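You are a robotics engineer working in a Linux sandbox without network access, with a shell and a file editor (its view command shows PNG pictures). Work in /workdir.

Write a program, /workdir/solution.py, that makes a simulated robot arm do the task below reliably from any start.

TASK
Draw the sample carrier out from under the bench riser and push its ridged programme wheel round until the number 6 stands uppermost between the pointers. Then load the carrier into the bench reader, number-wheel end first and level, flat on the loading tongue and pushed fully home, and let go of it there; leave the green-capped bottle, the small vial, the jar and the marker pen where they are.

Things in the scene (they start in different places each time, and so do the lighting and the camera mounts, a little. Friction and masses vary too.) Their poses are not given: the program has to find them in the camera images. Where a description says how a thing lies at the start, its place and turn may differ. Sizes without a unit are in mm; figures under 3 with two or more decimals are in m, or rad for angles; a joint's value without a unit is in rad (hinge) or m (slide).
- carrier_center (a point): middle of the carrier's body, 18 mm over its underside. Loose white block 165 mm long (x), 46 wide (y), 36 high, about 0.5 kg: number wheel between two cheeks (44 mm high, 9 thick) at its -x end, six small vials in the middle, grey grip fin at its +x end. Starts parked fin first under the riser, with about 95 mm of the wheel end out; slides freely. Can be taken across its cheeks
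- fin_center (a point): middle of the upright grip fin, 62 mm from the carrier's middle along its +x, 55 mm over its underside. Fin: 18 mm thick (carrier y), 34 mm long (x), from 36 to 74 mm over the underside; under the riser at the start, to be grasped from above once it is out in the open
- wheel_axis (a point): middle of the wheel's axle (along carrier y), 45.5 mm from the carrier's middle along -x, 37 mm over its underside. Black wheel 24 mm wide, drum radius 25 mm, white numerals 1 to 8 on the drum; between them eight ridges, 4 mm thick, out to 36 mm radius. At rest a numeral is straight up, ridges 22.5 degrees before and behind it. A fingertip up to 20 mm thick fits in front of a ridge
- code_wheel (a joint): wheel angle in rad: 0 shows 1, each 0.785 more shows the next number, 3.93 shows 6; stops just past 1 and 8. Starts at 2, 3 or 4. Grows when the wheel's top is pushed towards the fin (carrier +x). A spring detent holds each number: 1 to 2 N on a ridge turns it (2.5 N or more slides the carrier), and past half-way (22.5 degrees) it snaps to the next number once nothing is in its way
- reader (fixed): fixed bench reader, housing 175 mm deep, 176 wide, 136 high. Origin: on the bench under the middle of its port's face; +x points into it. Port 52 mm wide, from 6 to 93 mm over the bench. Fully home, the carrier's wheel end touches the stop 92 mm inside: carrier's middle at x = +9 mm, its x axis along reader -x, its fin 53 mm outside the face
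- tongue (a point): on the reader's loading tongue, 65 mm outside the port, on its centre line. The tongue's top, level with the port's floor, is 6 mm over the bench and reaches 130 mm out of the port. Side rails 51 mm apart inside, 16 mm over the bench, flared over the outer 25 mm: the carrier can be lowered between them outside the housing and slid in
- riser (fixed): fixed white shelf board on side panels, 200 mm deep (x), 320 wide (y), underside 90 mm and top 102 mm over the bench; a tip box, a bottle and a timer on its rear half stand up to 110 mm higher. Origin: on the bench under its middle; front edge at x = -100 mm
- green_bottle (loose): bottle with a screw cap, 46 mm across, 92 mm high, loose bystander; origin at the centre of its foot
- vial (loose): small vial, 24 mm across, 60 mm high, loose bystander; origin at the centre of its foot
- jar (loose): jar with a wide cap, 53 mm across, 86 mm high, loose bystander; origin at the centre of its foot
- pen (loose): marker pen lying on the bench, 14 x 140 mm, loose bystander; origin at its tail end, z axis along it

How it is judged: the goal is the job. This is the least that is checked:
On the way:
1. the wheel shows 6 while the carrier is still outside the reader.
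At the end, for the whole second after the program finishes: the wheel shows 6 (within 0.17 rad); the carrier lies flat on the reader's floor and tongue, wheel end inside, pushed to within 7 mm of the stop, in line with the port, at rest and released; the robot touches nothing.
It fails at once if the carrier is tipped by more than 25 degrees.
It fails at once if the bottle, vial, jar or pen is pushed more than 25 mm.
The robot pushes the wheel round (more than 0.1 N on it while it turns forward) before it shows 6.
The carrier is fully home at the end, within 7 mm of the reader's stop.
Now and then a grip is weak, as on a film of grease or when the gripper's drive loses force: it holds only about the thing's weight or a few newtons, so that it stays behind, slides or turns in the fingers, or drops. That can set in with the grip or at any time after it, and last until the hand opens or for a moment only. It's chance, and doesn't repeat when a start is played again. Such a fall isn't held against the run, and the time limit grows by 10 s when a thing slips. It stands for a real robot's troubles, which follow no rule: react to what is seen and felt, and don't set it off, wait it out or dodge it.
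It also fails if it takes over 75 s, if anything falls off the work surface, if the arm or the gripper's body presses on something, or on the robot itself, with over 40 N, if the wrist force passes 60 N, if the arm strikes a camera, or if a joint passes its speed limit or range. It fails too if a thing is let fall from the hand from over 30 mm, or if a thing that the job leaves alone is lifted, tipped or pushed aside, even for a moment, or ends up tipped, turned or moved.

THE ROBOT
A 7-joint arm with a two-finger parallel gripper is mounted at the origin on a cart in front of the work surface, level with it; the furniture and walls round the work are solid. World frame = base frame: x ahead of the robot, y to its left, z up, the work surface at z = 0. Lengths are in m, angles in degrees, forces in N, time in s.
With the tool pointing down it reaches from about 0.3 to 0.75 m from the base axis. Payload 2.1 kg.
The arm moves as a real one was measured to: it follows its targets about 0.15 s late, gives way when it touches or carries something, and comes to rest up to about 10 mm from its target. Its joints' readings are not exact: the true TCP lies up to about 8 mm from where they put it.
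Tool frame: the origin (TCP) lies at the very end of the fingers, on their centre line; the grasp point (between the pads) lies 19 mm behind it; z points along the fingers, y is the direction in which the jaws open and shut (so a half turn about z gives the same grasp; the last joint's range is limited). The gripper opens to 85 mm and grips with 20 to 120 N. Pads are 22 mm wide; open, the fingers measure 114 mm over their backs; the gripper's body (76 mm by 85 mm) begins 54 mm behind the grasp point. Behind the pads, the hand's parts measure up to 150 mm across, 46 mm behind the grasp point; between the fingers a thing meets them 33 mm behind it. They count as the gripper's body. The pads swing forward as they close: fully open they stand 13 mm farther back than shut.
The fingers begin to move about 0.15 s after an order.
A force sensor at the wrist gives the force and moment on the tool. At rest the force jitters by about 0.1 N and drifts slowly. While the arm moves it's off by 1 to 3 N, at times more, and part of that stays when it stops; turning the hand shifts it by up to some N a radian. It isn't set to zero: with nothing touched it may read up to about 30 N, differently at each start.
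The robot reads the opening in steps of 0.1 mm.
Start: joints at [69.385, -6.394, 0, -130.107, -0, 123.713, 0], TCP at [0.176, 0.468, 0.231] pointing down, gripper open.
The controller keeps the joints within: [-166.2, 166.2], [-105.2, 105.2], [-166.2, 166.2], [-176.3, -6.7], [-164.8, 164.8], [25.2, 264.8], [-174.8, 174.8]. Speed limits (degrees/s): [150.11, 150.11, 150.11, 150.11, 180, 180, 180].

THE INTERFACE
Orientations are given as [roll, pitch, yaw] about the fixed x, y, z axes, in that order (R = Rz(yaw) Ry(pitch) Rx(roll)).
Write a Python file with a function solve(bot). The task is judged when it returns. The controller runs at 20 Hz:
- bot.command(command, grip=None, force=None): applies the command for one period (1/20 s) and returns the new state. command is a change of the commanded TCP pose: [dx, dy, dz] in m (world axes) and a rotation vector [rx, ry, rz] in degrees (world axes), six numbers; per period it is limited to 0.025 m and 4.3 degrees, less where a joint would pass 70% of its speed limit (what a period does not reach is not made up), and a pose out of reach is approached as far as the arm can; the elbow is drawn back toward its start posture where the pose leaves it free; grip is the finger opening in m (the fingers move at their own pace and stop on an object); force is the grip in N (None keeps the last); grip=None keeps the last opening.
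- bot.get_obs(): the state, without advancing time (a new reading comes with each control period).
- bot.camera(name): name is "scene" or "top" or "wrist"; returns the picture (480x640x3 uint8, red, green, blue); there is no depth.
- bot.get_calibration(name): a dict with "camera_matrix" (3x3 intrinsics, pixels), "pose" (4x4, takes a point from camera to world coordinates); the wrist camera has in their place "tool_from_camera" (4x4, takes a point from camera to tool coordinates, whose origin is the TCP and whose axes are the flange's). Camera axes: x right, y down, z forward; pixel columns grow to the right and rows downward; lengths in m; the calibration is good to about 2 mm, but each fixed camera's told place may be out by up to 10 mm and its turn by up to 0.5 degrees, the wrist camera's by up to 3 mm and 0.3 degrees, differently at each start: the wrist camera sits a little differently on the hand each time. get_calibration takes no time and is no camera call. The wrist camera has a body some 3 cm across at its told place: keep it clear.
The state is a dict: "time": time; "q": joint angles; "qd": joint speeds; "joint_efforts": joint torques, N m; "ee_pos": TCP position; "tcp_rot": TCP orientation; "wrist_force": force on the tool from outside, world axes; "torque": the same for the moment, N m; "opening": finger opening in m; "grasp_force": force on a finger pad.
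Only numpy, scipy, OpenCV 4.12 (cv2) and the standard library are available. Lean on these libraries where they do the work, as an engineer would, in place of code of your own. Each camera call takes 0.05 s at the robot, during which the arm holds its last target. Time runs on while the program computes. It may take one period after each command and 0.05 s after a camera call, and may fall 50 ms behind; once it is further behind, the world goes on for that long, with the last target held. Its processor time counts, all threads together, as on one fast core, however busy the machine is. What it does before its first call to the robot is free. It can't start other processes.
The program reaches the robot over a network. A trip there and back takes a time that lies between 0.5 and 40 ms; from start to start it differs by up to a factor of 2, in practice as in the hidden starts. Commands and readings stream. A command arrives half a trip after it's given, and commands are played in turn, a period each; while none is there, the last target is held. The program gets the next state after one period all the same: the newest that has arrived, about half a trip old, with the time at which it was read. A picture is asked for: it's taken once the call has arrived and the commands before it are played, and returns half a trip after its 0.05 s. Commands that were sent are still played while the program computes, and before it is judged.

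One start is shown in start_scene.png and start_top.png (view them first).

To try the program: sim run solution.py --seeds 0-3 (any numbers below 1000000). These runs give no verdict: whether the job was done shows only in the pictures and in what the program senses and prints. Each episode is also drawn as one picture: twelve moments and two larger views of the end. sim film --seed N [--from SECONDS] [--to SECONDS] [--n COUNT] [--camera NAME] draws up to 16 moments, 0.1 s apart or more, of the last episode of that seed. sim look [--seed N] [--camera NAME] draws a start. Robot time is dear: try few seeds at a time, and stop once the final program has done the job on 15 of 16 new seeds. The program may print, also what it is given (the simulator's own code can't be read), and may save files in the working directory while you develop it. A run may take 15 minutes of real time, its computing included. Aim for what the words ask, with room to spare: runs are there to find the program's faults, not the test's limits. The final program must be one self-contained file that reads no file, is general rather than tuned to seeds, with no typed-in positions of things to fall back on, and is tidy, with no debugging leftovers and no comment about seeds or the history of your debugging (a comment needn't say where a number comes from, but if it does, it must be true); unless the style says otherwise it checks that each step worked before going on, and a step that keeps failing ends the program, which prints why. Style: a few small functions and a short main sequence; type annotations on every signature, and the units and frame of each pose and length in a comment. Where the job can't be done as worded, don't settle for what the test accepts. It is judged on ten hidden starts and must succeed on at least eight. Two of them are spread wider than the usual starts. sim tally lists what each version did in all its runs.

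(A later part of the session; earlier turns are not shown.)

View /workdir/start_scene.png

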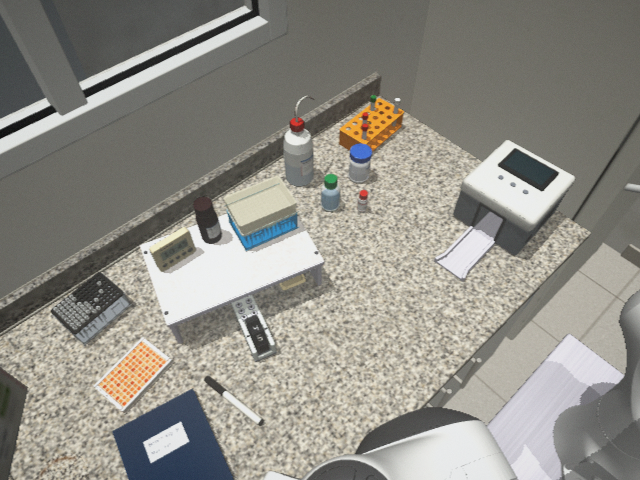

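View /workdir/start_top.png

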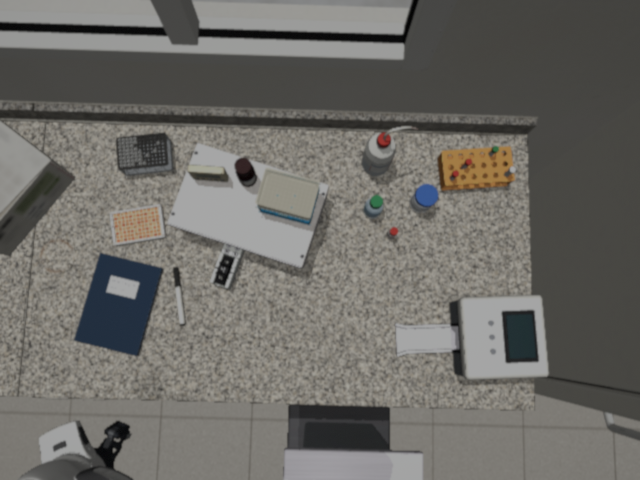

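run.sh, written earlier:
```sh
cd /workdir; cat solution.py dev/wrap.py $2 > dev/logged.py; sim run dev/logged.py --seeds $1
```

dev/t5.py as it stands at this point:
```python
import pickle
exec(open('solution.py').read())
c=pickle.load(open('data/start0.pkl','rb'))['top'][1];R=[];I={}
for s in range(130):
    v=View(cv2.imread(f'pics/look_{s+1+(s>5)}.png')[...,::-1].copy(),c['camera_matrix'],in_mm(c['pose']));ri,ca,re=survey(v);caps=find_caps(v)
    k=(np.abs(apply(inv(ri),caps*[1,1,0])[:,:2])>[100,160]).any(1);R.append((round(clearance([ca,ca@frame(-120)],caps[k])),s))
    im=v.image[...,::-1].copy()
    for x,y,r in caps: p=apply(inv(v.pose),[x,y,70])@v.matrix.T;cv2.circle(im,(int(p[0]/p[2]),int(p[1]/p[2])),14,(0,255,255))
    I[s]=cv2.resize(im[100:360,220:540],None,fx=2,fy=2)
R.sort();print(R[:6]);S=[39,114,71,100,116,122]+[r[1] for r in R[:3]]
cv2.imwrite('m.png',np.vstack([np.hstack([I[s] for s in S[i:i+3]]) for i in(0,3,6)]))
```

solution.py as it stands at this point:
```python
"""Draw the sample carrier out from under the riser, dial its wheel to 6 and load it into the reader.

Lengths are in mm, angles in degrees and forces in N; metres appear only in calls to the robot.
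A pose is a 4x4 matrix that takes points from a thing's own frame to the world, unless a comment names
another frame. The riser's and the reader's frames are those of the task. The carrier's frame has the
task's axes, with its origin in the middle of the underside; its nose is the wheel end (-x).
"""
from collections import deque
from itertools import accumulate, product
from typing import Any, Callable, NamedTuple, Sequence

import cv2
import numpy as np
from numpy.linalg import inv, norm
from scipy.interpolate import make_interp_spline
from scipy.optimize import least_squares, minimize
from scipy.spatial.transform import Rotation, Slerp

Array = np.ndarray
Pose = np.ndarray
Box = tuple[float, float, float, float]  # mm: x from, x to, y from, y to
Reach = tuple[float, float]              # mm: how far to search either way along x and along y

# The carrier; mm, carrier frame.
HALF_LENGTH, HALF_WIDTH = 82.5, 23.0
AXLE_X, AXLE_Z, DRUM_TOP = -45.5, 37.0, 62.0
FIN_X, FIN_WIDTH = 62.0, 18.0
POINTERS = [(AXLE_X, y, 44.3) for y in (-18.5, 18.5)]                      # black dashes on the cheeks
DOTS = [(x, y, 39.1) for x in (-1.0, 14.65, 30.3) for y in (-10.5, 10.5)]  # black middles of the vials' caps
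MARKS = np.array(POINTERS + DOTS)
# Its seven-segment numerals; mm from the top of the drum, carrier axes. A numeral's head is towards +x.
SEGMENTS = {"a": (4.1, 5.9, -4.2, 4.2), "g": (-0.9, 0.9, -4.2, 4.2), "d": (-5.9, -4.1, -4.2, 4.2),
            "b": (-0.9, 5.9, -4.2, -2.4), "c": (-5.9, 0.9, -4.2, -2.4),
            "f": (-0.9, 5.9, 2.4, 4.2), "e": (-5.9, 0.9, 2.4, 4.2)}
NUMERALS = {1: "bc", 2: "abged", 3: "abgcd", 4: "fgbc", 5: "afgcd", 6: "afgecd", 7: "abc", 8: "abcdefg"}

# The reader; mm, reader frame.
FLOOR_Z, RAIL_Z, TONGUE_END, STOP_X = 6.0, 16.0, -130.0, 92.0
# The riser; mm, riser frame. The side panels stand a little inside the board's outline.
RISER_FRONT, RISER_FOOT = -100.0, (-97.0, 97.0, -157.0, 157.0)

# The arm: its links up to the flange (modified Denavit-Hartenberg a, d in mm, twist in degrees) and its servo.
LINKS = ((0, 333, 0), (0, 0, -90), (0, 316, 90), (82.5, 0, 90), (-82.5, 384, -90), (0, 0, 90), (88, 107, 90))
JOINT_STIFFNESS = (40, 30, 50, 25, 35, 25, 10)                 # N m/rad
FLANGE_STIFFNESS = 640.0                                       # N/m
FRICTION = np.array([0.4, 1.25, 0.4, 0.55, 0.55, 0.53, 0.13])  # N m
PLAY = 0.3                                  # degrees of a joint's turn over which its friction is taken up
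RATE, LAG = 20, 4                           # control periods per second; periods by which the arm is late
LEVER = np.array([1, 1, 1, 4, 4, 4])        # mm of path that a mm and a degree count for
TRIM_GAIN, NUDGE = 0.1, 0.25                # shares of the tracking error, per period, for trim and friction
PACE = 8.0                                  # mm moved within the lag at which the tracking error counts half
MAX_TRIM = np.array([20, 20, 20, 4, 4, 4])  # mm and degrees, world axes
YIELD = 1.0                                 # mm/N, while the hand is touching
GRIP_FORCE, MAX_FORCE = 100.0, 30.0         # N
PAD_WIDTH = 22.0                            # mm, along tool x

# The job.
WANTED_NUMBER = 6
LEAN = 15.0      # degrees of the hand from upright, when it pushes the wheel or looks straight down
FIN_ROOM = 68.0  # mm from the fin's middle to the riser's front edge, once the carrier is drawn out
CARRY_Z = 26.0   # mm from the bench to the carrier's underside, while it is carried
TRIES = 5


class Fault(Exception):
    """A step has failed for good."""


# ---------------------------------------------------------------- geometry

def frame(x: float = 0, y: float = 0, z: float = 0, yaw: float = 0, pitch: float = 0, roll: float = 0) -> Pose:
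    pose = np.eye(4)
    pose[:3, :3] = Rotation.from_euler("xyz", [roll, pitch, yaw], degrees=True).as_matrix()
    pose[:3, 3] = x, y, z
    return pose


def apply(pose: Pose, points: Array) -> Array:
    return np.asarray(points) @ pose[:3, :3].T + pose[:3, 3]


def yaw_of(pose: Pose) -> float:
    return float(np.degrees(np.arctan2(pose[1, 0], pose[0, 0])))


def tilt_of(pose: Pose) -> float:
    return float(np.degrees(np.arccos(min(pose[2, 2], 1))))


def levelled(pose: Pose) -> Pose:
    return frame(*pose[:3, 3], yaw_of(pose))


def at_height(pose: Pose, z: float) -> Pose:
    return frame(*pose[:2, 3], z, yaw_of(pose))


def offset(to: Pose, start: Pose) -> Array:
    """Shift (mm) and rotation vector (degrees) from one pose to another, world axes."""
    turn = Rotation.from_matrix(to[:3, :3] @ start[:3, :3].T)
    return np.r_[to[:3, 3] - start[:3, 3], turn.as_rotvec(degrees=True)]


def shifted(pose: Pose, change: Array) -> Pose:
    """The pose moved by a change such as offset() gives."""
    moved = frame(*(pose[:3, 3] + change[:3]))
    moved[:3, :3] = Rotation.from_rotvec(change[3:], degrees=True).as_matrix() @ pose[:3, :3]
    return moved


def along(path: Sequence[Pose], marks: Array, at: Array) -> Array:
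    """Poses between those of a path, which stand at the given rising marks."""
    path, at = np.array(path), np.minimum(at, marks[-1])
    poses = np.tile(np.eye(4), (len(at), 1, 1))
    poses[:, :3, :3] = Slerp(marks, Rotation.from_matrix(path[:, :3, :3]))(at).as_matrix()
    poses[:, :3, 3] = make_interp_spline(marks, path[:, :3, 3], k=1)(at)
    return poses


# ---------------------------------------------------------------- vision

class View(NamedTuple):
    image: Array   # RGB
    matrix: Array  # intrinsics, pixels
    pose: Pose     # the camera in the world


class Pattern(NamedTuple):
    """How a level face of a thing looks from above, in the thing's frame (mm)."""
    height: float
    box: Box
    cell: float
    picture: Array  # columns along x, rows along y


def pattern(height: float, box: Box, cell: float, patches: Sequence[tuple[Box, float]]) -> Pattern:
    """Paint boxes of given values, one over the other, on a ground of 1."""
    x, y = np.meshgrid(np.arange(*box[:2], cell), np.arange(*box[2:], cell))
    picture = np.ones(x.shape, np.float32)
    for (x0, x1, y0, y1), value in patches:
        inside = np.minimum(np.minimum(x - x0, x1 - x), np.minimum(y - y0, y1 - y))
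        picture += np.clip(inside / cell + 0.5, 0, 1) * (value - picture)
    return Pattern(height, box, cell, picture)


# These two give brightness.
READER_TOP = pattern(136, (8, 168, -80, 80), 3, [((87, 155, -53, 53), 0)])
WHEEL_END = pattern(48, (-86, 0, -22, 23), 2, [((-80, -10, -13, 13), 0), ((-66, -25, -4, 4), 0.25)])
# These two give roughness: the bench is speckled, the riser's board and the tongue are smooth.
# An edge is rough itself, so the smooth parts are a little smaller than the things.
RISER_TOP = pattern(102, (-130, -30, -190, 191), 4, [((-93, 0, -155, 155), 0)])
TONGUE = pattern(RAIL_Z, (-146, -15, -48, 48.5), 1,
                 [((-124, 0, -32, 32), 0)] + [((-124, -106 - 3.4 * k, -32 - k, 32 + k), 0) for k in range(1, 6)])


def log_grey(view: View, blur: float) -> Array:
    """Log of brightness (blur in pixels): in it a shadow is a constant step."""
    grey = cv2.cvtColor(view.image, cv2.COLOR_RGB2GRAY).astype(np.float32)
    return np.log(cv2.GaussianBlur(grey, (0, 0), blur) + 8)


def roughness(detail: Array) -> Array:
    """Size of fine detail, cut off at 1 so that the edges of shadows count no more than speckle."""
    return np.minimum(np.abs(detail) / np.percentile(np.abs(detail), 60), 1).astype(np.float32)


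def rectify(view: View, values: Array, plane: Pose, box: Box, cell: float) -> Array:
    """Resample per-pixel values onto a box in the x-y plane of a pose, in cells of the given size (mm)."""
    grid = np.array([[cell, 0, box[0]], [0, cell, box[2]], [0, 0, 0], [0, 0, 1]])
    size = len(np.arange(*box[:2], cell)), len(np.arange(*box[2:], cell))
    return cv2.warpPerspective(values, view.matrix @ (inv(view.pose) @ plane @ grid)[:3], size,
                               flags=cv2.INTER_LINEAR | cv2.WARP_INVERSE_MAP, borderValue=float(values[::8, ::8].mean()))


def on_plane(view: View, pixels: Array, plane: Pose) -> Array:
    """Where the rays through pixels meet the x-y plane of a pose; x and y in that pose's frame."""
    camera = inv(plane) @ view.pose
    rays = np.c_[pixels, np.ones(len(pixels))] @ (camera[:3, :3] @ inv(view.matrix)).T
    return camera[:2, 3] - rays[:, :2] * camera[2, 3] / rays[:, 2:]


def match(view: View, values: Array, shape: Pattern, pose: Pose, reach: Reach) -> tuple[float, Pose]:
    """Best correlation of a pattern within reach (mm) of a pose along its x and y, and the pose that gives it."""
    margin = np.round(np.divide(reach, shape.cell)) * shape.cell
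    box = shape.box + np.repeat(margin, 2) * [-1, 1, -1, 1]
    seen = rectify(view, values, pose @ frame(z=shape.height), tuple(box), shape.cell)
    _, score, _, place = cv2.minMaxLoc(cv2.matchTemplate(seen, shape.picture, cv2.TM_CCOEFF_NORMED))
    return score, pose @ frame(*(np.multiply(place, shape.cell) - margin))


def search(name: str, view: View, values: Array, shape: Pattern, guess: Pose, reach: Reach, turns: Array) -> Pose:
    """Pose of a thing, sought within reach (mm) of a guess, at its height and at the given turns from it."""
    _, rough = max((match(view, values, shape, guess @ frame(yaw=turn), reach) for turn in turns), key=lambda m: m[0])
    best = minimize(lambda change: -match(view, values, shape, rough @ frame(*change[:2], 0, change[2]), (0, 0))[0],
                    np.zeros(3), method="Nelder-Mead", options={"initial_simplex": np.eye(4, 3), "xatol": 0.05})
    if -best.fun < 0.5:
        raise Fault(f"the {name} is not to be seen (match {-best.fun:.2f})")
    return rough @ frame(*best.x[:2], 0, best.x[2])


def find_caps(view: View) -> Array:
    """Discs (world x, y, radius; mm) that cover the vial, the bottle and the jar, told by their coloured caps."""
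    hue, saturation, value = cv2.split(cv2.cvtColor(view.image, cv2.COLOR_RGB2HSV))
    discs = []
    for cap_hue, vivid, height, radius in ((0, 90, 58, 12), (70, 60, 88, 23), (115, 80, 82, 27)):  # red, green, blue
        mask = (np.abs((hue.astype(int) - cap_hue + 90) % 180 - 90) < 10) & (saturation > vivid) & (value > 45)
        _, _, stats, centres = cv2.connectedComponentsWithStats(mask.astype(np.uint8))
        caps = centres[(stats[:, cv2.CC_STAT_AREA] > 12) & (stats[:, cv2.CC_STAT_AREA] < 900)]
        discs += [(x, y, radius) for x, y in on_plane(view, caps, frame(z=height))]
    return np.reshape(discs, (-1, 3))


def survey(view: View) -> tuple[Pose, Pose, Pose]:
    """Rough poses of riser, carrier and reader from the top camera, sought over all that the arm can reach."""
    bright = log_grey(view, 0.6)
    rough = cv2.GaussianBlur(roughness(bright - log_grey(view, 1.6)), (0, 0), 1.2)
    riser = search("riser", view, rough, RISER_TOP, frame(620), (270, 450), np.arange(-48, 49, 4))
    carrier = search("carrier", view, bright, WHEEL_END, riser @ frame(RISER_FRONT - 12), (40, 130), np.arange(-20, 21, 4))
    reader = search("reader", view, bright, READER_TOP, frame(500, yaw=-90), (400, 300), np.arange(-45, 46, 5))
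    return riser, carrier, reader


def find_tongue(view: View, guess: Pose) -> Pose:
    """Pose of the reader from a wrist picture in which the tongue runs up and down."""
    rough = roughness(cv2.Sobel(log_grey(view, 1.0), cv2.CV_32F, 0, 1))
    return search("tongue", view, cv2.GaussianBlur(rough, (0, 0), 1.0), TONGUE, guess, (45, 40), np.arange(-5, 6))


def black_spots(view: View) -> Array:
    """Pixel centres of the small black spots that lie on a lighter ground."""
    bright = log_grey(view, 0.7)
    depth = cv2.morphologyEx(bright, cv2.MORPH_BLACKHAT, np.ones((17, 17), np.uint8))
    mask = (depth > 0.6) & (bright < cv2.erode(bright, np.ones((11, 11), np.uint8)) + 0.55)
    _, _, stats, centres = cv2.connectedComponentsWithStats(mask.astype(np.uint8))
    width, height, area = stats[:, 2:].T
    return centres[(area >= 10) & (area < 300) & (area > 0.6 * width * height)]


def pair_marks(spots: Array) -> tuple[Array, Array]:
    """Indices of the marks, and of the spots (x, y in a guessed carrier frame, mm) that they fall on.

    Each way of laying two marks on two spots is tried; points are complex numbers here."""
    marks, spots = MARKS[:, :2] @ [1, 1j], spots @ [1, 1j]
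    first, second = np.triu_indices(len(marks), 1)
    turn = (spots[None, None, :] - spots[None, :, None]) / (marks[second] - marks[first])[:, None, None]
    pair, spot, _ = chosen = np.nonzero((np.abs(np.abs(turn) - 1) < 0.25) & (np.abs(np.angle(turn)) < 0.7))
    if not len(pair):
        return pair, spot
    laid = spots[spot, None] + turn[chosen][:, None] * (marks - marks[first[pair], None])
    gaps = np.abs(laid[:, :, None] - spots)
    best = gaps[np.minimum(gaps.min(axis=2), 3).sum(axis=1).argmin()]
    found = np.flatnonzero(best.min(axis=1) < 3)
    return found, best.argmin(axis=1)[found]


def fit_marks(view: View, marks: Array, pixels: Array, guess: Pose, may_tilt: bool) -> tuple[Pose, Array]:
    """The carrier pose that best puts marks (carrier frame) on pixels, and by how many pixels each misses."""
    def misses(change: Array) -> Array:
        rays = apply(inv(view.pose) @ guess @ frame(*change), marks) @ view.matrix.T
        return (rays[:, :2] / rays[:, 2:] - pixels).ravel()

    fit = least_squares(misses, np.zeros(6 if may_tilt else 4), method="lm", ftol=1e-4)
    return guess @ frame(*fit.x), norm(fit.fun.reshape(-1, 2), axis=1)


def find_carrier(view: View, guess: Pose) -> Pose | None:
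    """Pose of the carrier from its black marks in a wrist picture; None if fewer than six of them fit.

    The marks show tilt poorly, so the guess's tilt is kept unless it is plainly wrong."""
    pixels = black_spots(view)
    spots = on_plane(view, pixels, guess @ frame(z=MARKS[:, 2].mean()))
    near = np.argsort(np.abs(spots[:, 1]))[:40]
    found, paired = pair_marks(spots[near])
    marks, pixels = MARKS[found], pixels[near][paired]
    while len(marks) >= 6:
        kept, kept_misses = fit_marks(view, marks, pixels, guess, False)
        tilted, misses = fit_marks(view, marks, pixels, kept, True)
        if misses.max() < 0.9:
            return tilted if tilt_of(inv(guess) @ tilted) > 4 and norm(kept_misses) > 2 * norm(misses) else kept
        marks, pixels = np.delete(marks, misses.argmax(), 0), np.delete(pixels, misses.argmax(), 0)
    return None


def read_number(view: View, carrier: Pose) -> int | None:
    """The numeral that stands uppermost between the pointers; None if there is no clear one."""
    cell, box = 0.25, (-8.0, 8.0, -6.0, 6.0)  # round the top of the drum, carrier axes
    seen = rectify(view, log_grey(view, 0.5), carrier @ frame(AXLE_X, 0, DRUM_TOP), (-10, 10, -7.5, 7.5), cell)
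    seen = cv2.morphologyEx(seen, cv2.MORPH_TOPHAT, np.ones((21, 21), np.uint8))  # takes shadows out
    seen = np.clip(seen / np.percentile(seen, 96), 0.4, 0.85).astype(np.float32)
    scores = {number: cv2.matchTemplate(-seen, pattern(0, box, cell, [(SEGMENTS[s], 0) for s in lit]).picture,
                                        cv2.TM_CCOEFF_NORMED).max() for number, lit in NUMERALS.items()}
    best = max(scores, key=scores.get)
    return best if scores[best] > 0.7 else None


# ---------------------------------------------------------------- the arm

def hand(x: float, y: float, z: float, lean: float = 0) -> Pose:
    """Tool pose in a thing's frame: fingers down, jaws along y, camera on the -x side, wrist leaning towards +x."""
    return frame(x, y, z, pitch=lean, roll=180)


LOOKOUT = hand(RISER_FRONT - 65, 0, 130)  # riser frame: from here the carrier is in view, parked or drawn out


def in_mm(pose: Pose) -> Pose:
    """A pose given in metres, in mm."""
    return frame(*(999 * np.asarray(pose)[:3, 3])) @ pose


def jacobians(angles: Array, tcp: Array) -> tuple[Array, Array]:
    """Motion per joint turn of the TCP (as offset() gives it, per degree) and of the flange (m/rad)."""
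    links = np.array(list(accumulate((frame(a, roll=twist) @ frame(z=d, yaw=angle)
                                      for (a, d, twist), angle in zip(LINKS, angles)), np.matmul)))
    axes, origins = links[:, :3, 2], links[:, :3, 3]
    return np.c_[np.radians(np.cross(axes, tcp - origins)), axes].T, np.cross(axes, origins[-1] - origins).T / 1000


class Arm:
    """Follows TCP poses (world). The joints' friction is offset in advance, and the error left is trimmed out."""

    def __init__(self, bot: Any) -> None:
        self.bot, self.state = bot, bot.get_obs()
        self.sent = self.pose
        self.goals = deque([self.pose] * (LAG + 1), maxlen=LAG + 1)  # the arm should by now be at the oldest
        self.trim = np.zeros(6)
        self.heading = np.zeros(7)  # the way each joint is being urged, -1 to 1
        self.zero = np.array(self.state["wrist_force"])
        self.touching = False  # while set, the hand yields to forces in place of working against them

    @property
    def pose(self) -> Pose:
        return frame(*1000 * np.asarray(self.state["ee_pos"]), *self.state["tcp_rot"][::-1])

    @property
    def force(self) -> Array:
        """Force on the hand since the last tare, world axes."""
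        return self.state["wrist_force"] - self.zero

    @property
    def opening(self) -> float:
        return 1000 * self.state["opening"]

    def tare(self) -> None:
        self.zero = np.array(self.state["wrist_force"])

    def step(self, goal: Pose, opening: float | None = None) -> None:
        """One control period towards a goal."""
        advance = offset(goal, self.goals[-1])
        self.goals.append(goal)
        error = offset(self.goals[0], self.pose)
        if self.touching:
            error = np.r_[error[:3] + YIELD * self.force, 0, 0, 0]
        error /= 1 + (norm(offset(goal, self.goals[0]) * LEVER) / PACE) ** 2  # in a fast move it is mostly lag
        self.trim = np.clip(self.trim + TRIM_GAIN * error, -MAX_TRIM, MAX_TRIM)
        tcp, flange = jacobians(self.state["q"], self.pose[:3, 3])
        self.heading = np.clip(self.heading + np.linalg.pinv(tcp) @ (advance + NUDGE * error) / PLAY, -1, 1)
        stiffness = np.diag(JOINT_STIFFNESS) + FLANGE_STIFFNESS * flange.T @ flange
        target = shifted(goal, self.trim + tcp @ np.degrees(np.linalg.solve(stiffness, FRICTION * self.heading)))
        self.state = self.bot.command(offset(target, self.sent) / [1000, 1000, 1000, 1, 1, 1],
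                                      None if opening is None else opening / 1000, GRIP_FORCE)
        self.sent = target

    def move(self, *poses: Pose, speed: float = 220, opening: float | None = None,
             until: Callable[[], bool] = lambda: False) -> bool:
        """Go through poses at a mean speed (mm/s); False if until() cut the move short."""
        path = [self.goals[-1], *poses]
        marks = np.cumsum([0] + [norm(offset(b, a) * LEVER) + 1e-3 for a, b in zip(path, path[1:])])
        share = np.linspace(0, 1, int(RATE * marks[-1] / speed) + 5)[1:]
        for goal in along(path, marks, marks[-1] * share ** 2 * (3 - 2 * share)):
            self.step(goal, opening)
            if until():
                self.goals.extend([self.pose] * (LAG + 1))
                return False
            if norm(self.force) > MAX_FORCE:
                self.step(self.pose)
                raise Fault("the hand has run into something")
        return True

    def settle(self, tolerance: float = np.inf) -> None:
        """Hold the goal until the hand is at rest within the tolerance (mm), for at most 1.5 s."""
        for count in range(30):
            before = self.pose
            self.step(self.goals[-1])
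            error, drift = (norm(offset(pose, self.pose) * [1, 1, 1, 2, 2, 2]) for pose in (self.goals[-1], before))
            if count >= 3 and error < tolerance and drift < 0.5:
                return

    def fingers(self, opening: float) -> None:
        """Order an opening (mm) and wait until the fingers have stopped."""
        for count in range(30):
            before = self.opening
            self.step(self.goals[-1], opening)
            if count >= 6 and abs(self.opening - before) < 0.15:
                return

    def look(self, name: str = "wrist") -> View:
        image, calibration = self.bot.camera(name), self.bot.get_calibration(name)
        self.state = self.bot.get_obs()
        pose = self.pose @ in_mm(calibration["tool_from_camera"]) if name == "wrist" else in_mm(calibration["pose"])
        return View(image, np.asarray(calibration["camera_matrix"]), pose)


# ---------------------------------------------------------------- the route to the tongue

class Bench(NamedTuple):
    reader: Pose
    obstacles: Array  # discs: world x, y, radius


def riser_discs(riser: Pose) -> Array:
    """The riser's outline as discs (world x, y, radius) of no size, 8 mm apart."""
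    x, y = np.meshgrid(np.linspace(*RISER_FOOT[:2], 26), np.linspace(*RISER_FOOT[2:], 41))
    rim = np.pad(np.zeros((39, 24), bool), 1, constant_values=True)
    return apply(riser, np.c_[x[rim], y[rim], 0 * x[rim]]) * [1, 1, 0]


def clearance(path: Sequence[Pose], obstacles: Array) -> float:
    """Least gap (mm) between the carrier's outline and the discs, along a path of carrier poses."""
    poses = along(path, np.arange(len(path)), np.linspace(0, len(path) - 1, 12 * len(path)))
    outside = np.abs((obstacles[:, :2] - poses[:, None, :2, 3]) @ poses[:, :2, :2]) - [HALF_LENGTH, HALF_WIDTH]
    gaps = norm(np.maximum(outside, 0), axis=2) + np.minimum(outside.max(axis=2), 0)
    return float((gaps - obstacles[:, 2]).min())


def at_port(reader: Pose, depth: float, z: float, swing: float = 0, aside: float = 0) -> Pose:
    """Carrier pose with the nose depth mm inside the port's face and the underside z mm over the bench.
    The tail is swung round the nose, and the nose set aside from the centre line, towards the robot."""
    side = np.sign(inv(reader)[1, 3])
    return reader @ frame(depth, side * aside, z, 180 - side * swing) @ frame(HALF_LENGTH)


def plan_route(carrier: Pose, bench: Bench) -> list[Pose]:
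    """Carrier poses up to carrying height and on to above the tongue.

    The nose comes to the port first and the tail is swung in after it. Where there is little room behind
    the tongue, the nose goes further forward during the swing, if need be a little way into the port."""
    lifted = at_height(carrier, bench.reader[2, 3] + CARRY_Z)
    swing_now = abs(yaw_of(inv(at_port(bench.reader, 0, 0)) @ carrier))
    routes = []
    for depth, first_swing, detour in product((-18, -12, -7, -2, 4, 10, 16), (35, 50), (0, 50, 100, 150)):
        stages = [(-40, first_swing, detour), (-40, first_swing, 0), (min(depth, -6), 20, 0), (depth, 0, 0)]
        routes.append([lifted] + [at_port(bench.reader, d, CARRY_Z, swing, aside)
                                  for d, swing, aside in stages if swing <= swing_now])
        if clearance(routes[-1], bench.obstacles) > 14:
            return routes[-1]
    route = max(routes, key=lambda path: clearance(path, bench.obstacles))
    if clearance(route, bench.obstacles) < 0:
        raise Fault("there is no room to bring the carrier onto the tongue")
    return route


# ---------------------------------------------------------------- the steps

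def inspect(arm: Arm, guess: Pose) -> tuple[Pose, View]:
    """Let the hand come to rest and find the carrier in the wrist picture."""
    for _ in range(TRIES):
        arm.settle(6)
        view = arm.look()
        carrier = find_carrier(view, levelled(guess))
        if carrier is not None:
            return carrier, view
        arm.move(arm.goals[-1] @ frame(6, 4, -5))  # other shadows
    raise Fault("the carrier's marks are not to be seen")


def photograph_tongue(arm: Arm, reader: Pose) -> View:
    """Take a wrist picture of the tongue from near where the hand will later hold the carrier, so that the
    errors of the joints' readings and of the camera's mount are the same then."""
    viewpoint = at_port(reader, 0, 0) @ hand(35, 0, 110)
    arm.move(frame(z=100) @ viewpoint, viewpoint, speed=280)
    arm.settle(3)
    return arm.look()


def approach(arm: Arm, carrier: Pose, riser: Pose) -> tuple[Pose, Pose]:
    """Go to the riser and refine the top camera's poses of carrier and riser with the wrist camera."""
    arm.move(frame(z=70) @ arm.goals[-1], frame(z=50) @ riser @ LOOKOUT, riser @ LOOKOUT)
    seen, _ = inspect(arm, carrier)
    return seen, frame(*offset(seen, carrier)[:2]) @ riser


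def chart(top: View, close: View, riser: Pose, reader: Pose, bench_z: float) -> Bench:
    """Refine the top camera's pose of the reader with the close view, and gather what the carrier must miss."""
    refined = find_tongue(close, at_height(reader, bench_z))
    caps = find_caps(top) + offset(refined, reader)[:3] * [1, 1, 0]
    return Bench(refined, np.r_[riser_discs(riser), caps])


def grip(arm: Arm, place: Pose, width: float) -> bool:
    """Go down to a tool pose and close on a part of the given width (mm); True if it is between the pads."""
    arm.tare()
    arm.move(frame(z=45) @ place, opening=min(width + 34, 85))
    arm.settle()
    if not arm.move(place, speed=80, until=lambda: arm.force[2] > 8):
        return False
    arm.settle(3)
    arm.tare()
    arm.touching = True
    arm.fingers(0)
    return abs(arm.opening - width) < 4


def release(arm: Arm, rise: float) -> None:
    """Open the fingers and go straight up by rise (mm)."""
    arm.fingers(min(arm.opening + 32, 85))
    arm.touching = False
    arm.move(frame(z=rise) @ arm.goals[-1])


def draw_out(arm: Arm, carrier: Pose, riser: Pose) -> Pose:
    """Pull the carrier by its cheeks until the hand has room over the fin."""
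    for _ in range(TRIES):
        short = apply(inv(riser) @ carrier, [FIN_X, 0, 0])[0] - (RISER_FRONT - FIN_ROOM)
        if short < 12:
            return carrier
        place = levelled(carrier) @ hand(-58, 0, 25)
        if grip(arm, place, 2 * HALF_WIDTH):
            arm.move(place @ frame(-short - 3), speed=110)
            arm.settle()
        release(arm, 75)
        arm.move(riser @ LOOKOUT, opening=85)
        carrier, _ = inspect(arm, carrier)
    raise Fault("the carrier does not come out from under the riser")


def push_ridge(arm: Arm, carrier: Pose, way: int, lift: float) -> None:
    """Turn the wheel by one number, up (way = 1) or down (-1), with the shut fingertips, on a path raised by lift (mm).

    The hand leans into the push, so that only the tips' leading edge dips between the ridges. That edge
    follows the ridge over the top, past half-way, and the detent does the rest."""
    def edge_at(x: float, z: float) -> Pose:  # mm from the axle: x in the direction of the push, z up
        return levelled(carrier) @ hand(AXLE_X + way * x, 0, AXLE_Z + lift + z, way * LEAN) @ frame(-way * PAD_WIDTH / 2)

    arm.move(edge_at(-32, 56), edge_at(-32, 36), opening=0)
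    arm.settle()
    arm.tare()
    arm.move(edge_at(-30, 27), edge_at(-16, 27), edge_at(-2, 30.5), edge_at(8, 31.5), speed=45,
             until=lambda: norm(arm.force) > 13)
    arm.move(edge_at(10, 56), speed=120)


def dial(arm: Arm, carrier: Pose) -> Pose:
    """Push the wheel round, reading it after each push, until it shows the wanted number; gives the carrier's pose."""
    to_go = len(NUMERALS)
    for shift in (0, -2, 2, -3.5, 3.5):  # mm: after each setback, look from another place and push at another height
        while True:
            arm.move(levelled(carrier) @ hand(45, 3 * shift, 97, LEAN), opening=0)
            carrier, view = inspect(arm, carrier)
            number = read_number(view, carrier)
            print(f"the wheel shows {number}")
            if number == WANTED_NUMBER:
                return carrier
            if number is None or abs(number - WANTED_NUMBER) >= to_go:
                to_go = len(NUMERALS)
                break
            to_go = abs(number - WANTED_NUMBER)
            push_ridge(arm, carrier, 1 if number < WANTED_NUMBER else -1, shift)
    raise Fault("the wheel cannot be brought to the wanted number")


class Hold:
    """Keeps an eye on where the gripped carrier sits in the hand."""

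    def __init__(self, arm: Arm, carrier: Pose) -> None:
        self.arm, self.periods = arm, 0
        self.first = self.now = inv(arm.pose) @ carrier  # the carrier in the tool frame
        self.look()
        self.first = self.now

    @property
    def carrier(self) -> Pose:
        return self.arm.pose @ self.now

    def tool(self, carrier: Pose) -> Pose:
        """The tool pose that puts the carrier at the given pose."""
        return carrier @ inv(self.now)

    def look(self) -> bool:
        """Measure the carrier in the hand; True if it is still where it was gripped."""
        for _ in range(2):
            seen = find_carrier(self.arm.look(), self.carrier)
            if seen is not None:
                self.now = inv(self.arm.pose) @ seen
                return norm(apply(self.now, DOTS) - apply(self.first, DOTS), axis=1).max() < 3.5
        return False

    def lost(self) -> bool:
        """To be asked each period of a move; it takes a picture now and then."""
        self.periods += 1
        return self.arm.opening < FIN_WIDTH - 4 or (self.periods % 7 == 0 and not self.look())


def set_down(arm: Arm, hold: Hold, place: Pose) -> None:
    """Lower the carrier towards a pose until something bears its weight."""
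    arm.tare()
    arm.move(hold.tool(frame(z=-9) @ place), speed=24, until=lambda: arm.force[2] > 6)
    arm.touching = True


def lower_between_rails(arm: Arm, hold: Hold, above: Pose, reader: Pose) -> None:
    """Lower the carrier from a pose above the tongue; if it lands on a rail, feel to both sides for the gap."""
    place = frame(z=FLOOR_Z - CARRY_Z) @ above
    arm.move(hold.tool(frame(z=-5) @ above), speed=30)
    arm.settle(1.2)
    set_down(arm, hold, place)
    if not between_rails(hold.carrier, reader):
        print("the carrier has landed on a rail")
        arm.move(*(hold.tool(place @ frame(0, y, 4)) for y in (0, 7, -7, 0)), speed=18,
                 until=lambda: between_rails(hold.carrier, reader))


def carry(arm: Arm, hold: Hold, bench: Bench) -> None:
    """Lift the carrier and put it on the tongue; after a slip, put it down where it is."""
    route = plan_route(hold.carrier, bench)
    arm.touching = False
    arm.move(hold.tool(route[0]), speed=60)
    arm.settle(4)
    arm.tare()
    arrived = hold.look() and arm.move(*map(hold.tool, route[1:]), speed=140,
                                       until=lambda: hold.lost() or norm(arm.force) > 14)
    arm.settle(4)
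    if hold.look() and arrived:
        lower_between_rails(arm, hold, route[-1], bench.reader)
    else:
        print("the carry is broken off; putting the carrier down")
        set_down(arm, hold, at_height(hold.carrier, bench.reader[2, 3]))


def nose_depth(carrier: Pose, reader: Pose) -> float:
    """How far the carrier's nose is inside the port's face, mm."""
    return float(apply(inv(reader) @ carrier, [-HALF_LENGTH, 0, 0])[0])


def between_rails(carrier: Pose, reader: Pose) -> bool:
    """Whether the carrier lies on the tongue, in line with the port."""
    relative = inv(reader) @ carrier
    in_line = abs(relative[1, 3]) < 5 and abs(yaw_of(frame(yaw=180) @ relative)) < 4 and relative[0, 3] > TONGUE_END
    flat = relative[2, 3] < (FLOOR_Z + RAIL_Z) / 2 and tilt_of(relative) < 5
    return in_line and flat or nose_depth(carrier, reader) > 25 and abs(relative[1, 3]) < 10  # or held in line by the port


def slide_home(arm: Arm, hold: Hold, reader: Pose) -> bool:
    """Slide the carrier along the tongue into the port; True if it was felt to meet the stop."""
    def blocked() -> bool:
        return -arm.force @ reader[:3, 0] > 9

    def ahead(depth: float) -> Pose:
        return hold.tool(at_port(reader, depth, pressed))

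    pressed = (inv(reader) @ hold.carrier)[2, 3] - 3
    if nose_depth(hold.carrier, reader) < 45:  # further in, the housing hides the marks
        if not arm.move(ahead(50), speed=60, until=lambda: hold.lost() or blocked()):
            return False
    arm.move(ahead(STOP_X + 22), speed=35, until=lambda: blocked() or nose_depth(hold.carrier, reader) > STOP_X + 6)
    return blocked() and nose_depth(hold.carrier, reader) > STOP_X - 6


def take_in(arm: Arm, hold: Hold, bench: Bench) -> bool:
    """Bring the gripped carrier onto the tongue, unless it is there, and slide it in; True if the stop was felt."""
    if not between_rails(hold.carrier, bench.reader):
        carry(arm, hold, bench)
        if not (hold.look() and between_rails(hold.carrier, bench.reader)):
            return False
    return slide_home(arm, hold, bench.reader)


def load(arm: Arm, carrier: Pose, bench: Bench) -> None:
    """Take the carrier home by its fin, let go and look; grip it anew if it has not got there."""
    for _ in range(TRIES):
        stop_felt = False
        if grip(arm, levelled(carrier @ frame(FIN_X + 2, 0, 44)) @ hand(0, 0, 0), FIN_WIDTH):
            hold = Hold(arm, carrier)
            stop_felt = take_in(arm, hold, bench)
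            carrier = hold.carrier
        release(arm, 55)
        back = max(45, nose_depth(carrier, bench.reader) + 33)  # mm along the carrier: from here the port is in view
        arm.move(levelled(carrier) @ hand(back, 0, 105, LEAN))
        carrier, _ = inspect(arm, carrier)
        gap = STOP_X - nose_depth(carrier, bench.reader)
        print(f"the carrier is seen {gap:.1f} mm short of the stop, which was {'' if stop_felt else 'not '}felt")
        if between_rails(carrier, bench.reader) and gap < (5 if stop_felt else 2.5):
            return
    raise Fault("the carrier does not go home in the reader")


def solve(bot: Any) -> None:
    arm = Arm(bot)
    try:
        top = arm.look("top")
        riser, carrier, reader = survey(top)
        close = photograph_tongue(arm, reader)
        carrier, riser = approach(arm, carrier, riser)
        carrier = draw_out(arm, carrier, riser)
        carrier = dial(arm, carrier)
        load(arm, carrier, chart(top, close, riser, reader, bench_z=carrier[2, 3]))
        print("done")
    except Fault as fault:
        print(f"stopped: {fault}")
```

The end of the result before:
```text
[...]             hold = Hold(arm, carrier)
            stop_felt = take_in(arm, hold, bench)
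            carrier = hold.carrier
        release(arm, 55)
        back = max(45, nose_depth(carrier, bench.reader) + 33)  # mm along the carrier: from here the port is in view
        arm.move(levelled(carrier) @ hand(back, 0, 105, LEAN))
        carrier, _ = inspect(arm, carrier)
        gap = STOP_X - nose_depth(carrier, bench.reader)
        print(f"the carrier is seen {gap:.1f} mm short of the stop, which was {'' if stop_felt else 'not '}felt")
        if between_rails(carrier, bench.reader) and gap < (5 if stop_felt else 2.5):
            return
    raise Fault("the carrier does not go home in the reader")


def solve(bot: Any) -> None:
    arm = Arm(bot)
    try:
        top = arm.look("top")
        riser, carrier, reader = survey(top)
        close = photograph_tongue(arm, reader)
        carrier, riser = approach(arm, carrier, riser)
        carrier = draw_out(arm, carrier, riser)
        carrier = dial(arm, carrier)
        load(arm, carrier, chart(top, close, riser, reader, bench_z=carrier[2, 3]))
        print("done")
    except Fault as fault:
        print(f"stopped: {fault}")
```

```bash
cd /workdir; python3 - <<'E'
exec(open('dev/ed.py').read())
between("    def ahead(","    if nose_depth(hold.carrier, reader) < 45",'''    def ahead(depth: float) -> Pose:  # aimed 2 mm low, so that the carrier lies on the tongue
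        return hold.tool(at_port(reader, depth, FLOOR_Z - 2))

''')
rep('''    """A pose given in metres, in mm."""
    return frame(*(999 * np.asarray(pose)[:3, 3])) @ pose
''','''    """A pose given in metres, in mm."""
    pose = np.array(pose, float)
    pose[:3, 3] *= 1000
    return pose
''')
rep('''    return in_line and flat or nose_depth(carrier, reader) > 25 and abs(relative[1, 3]) < 10  # or held in line by the port''',
'''    in_port = nose_depth(carrier, reader) > 25 and abs(relative[1, 3]) < 10
    return in_port or (in_line and flat)''')
save()
E
cat > dev/inj1.py <<'E'
_st=dict(loose=False,n=0,hold=None,bench=None)
_ti=take_in
def take_in(a,h,b):
    _st.update(hold=h,bench=b);r=_ti(a,h,b);_st.update(hold=None,loose=False);return r
_s2=Arm.step
def _step2(s,g,o=None):
    h=_st['hold']
    if h:
        r=_st['bench'].reader;sw=abs(yaw_of(inv(at_port(r,0,0))@h.carrier))
        if (_st['n']==0 and sw<27) or (_st['n']==1 and nose_depth(h.carrier,r)>58): _st['n']+=1;_st['loose']=True;print('LOOSE',_now())
    _s2(s,g,20 if _st['loose'] else o)
Arm.step=_step2
E
cat > dev/inj2.py <<'E'
_d=dial
def dial(a,c):
    global WANTED_NUMBER
    WANTED_NUMBER=7;c=_d(a,c);WANTED_NUMBER=6;return _d(a,c)
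_lb=lower_between_rails
def lower_between_rails(a,h,ab,r): _lb(a,h,ab@frame(0,4.5),r)
E
bash dev/run.sh 4,74 dev/inj1.py; bash dev/run.sh 1 dev/inj2.py; bash dev/run.sh 61
```

```text
seed 4: ran (53.39 s, 0.27 s of it while the program computed)
  peaks (forces smoothed over 0.04 s; joint_speed as a share of its limit): {'wrist_N': 18.7, 'joint_speed': 0.53}
  printed:
    [6.1-6.4] inspect [642.4 155.3   4.7   0.    0.   11.1]
    [6.4-9.4] grip True
    [12.7-13.1] inspect [526.2 130.4   2.    0.    0.   11.8]
    [13.6-14.2] inspect [525.6 129.    1.6   0.    0.   11.7]
    the wheel shows 4
    [14.2-17.2] push_ridge [2.7 0.9 4.6]
    [17.8-18.2] inspect [525.4 129.    2.2   0.    0.   11.8]
    the wheel shows 5
    [18.2-21.2] push_ridge [2.2 1.8 2.4]
    [21.8-22.4] inspect [525.8 128.8   1.7   0.    0.   11.7]
    the wheel shows 6
    [22.4-22.4] find_tongue (([ 497. , -157.8,    1.7,    0. ,    0. ,  -91.7]), ([ 482.3, -144.6,    1.7,    0. ,    0. ,  -91.8]))
    [22.4-24.9] grip True
    [25.0-25.0] plan_route (5, -18, 54)
    LOOSE 28.45
    the carry is broken off; putting the carrier down
    [30.4-30.9] set_down [ 1.   0.3  7.7 -1.2  6.7 -0.7][-1.4  0.3  6.4]
    [25.0-30.9] carry peak Fxy 2.6
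    [32.4-33.5] inspect [481.6  -2.1  11.2  -1.4   7.7  74.2]
    the carrier is seen 167.9 mm short of the stop, which was not felt
    [33.5-35.9] grip True
    [36.0-36.0] plan_route (2, -18, 99)
    [39.3-40.1] set_down [ 1.1 -0.6  2.9 -0.   0.2  0. ][-2.2  0.6  6.4]
    [36.0-40.1] carry peak Fxy 2.3
    LOOSE 42.525
    [40.1-43.3] slide_home (np.False_, 99.3)[ 16.8  -0.1   9.   -0.8  -0.1 178.8][ 0.  -0.2  4.8]
    [45.0-46.0] inspect [ 499.9 -143.4    7.5    0.     0.    87.9]
    the carrier is seen 24.0 mm short of the stop, which was not felt
    [46.0-48.6] grip True
    [48.7-49.8] slide_home (True, 91.6)[  9.1   1.4   5.1  -0.2  -0.3 179.9][-1.5  9.4  3.4]
    [51.3-52.0] inspect [ 499.  -167.3    8.2    0.     0.    87.8]
    the carrier is seen 0.1 mm short of the stop, which was felt
    done
    /workdir/data/run_226575804.pkl
seed 74: ran (68.28 s, 0.31 s of it while the program computed)
  peaks (forces smoothed over 0.04 s; joint_speed as a share of its limit): {'wrist_N': 15.31, 'joint_speed': 0.44}
  printed:
    [5.6-6.5] inspect [539.9 152.8   2.6   0.    0.   18.3]
    [6.5-9.6] grip True
    [12.9-13.4] inspect [421.7 114.8   1.    0.    0.   19.5]
    [13.9-15.0] inspect [421.3 113.3   0.9   0.    0.   19.5]
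    the wheel shows 4
    [15.0-18.2] push_ridge [3.1 0.7 3.9]
    [18.8-19.2] inspect [421.1 113.8   1.5   0.    0.   19.6]
    the wheel shows 5
    [19.2-22.2] push_ridge [2.9 0.4 3.7]
    [22.8-23.7] inspect [420.7 113.3   1.3   0.    0.   19.6]
    the wheel shows 6
    [23.7-23.7] find_tongue (([479.8, -56.8,   1.3,   0. ,   0. , -89.2]), ([468.8, -63.3,   1.3,   0. ,   0. , -88.9]))
    [23.7-26.2] grip True
    [26.3-26.3] plan_route (5, -18, 53)
    LOOSE 29.4583
    the carry is broken off; putting the carrier down
    [30.6-31.7] set_down [ 0.6  2.2 -7.9  0.2  0.1 -0.4][0.9 0.4 0.8]
    [26.3-31.7] carry peak Fxy 2.4
    [33.3-36.2] inspect [415.5  63.1  10.2 -26.6  -0.5  47.5]
    the carrier is seen 152.8 mm short of the stop, which was not felt
    [36.2-39.2] grip True
    [39.3-39.3] plan_route (5, -18, 59)
    the carry is broken off; putting the carrier down
    [42.1-43.2] set_down [-2.7  1.4  5.3  0.   0.1 -0.1][-1.4 -1.2  6.5]
    [39.3-43.2] carry peak Fxy 1.9
    [45.1-46.0] inspect [398.   70.    1.    0.    0.   52.2]
    the carrier is seen 155.5 mm short of the stop, which was not felt
    [46.0-48.5] grip True
    [48.6-48.6] plan_route (5, -18, 59)
    [54.7-55.6] set_down [-0.6 -0.1 -0.1 -0.   0.1 -0.1][-2.4  0.8  6.9]
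    [48.6-55.6] carry peak Fxy 3.0
    LOOSE 57.8333
    [55.7-58.7] slide_home (np.False_, 98.5)[ 16.    0.3  10.8  -0.7   0.3 179.1][0.7 0.5 6.1]
    [60.2-60.9] inspect [479.7 -41.6   8.2   0.    0.   90.1]
    the carrier is seen 24.7 mm short of the stop, which was not felt
    [60.9-63.7] grip True
    [63.7-64.8] slide_home (True, 90.5)[  8.    1.3   5.8  -0.1  -0.1 179.7][-1.3 10.1  4.3]
    [66.3-66.9] inspect [481.4 -65.5   8.7   0.    0.   90.2]
    the carrier is seen 0.8 mm short of the stop, which was felt
    done
    /workdir/data/run_226610473.pkl
seed 4 drawn, picture: /workdir/pics/film_19_4.png
seed 74 drawn, picture: /workdir/pics/film_19_74.png
2 run
seed 1: ran (62.93 s, 0.28 s of it while the program computed)
  peaks (forces smoothed over 0.04 s; joint_speed as a share of its limit): {'wrist_N': 12.99, 'joint_speed': 0.55}
  printed:
    [6.6-6.9] inspect [585.7 228.2   7.7   0.    0.   -3.7]
    [6.9-10.2] grip True
    [13.4-13.9] inspect [469.2 233.3   4.6   0.    0.   -2. ]
    [14.4-15.0] inspect [469.6 231.2   3.4   0.    0.   -2.2]
    the wheel shows 4
    [15.0-18.0] push_ridge [3.1 0.7 4. ]
    [18.6-19.0] inspect [469.1 231.7   3.4   0.    0.   -2. ]
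    the wheel shows 5
    [19.0-21.9] push_ridge [2.8 0.9 3.5]
    [22.6-23.0] inspect [469.1 231.7   3.7   0.    0.   -2.1]
    the wheel shows 6
    [23.0-26.0] push_ridge [2.6 0.7 3.4]
    [26.6-27.0] inspect [469.1 231.7   3.8   0.    0.   -2.1]
    the wheel shows 7
    [27.2-27.8] inspect [469.1 231.5   2.9   0.    0.   -2.1]
    the wheel shows 7
    [27.8-30.9] push_ridge [1.4 0.9 0.8]
    [31.8-32.4] inspect [469.4 231.2   3.1   0.    0.   -2.1]
    the wheel shows 6
    [32.4-32.4] find_tongue (([ 453.3, -211.5,    3.1,    0. ,    0. ,  -92.4]), ([ 440.3, -192.5,    3.1,    0. ,    0. ,  -91.7]))
    [32.4-34.9] grip True
    [34.9-34.9] plan_route (5, -18, 53)
    [43.6-44.2] set_down [-0.2 -0.  10.7 -0.1  0.   0.2][-0.8  0.8  6.1]
    the carrier has landed on a rail
    [34.9-46.3] carry peak Fxy 3.6
    [47.8-48.6] inspect [ 458.5 -110.7   13.4   -1.9    8.2   92.1]
    the carrier is seen 111.5 mm short of the stop, which was not felt
    [48.6-51.3] grip True
    [51.4-51.4] plan_route (2, -18, 156)
    [53.7-54.3] set_down [ 0.   0.3 12.8 -0.1 -0.  -0.2][-0.2  1.1  6.2]
    the carrier has landed on a rail
    [51.4-55.9] carry peak Fxy 3.7
    [56.0-59.2] slide_home (True, 93.8)[ 11.3  -0.2  10.3  -0.5  -0.1 179.9][0.1 9.1 7.4]
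    [60.8-61.6] inspect [ 454.8 -220.7    9.9    0.     0.    87.2]
    the carrier is seen 0.3 mm short of the stop, which was felt
    done
    /workdir/data/run_226714280.pkl
seed 1 drawn, picture: /workdir/pics/film_20_1.png
1 run
seed 61: ran (44.78 s, 0.38 s of it while the program computed)
  peaks (forces smoothed over 0.04 s; joint_speed as a share of its limit): {'wrist_N': 14.09, 'joint_speed': 0.45}
  printed:
    [6.4-7.4] inspect [560.5 220.2   5.2   0.    0.    1.3]
    [7.4-10.5] grip True
    [13.7-14.1] inspect [445.8 216.8   2.8   0.    0.    3.3]
    [14.6-15.3] inspect [445.9 215.    1.9   0.    0.    3.3]
    the wheel shows 3
    [15.3-18.2] push_ridge [2.9 1.  4.6]
    [18.8-19.2] inspect [445.6 215.2   2.1   0.    0.    3.3]
    the wheel shows 4
    [19.2-22.2] push_ridge [3.  1.4 3.4]
    [22.8-23.2] inspect [445.6 215.3   2.1   0.    0.    3.3]
    the wheel shows 5
    [23.2-26.1] push_ridge [3.  1.1 3.4]
    [26.7-27.1] inspect [445.6 215.3   2.1   0.    0.    3.3]
    the wheel shows 6
    [27.1-27.1] find_tongue (([ 565.7,  -90.2,    2.1,    0. ,    0. , -100. ]), ([ 560.8,  -88.8,    2.1,    0. ,    0. , -100. ]))
    [27.1-29.9] grip True
    [30.0-30.0] plan_route (5, 16, 1)
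    [37.5-38.4] set_down [ 0.4 -0.1  2.3 -0.   0.1  0.1][-1.3  1.9  6.3]
    [30.0-38.4] carry peak Fxy 2.9
    [38.5-41.0] slide_home (True, 92.1)[  9.6  -0.5   8.9  -0.4   0.1 179.8][1.  9.1 4.7]
    [42.5-43.4] inspect [563.7 -98.8   9.3   0.    0.   79.7]
    the carrier is seen 0.7 mm short of the stop, which was felt
    done
    /workdir/data/run_226789415.pkl
seed 61 drawn, picture: /workdir/pics/film_21_61.png
1 run
```

```bash
cd /workdir; cat > dev/t6.py <<'E'
import pickle,os
exec(open('solution.py').read())
from scipy.optimize import linprog
np.set_printoptions(precision=2,suppress=True,linewidth=200)
if not os.path.exists('data/lay.pkl'):
    c=pickle.load(open('data/start0.pkl','rb'))['top'][1];Y=[]
    for s in range(130):
        v=View(cv2.imread(f'pics/look_{s+1+(s>5)}.png')[...,::-1].copy(),c['camera_matrix'],in_mm(c['pose']));ri,ca,re=survey(v)
        Y.append((ri,ca@frame(-(apply(inv(ri)@ca,[FIN_X,0,0])[0]+168)),re,find_caps(v)))
    pickle.dump(Y,open('data/lay.pkl','wb'))
Y=pickle.load(open('data/lay.pkl','rb'))
RP=np.array([(x,s*(y+max(0,-105-x)*.27),16) for x in np.arange(-130,0,2.) for y in(25.5,29,32.5) for s in(1,-1)]+[(x,y,6) for x in np.arange(-130,0,5.) for y in np.arange(-24,25,4.)])
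def tilt(ca,re):
    P=apply(inv(at_height(ca,0))@re,RP);P=P[(abs(P[:,0])<82.5)&(abs(P[:,1])<23)]
    if not len(P) or P[:,2].max()<10: return 0
    P=np.r_[P,[(a*82.5,b*23,0) for a in(1,-1) for b in(1,-1)]]
    r=linprog([0,0,1],-np.c_[P[:,:2],np.ones(len(P))],-P[:,2],bounds=[(None,None)]*3);return np.degrees(np.arcsin(min(1,norm(r.x[:2]))))
def expo(r,re):
    m=np.cumsum([0]+[norm(offset(b@frame(64),a@frame(64))*LEVER)+1e-3 for a,b in zip(r,r[1:])]);t=np.array([tilt(p,re) for p in along(r,m,np.arange(0,m[-1],8))]);return m[-1],8*(t>22).sum(),t.max()
def report(name,f):
    E=[];n=0
    for ri,ca,re,caps in Y[::2]:
        ob=np.r_[riser_discs(ri),caps]
        try: r=f(ca,Bench(re,ob))
        except Fault: continue
        n+=clearance(r,ob)>14;E.append((*expo(r,re),min(norm(apply(p,[64,0,0])[:2]) for p in r)))
    E=np.array(E);print(name,'clear',n,'/65 len',E[:,0].mean().round(),'danger mm',E[:,1].mean().round(1),'starts exposed',(E[:,1]>0).sum(),'min reach',np.sort(E[:,3])[:4])
if __name__=='__main__':
    report('now',plan_route)
    for nm,st in dict(mouth=[(-140,0,0),(-18,0,0)],mouth20=[(-140,20,0),(-95,0,0),(-18,0,0)],mouth2=[(-150,10,0),(-100,0,0),(-90,0,0)],far=[(-40,-35,0),(-18,-20,0),(-18,0,0)],m35=[(-130,35,0),(-40,35,0),(-18,20,0),(-18,0,0)],m20=[(-140,20,0),(-18,20,0),(-18,0,0)],side=[(-140,20,60),(-40,35,40),(-18,20,0),(-18,0,0)]).items():
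        report(nm,lambda ca,b:[at_height(ca,26)]+[at_port(b.reader,d,26,s,a) for d,s,a in st])
E
OMP_NUM_THREADS=1 python3 dev/t6.py
```

```text
now clear 62 /65 len 727.0 danger mm 24.0 starts exposed 35 min reach [302.75 341.52 348.08 354.72]
mouth clear 53 /65 len 504.0 danger mm 0.0 starts exposed 0 min reach [371.57 425.44 429.94 431.8 ]
mouth20 clear 53 /65 len 645.0 danger mm 0.1 starts exposed 1 min reach [320.97 379.31 390.53 398.5 ]
mouth2 clear 53 /65 len 500.0 danger mm 0.0 starts exposed 0 min reach [346.94 405.33 418.92 425.11]
far clear 27 /65 len 461.0 danger mm 2.3 starts exposed 17 min reach [382.09 425.44 431.8  437.3 ]
m35 clear 56 /65 len 788.0 danger mm 2.3 starts exposed 15 min reach [286.56 341.52 344.5  348.08]
m20 clear 55 /65 len 683.0 danger mm 16.1 starts exposed 65 min reach [320.97 375.57 379.31 380.95]
side clear 57 /65 len 805.0 danger mm 0.7 starts exposed 6 min reach [261.11 301.54 308.7  314.76]
```

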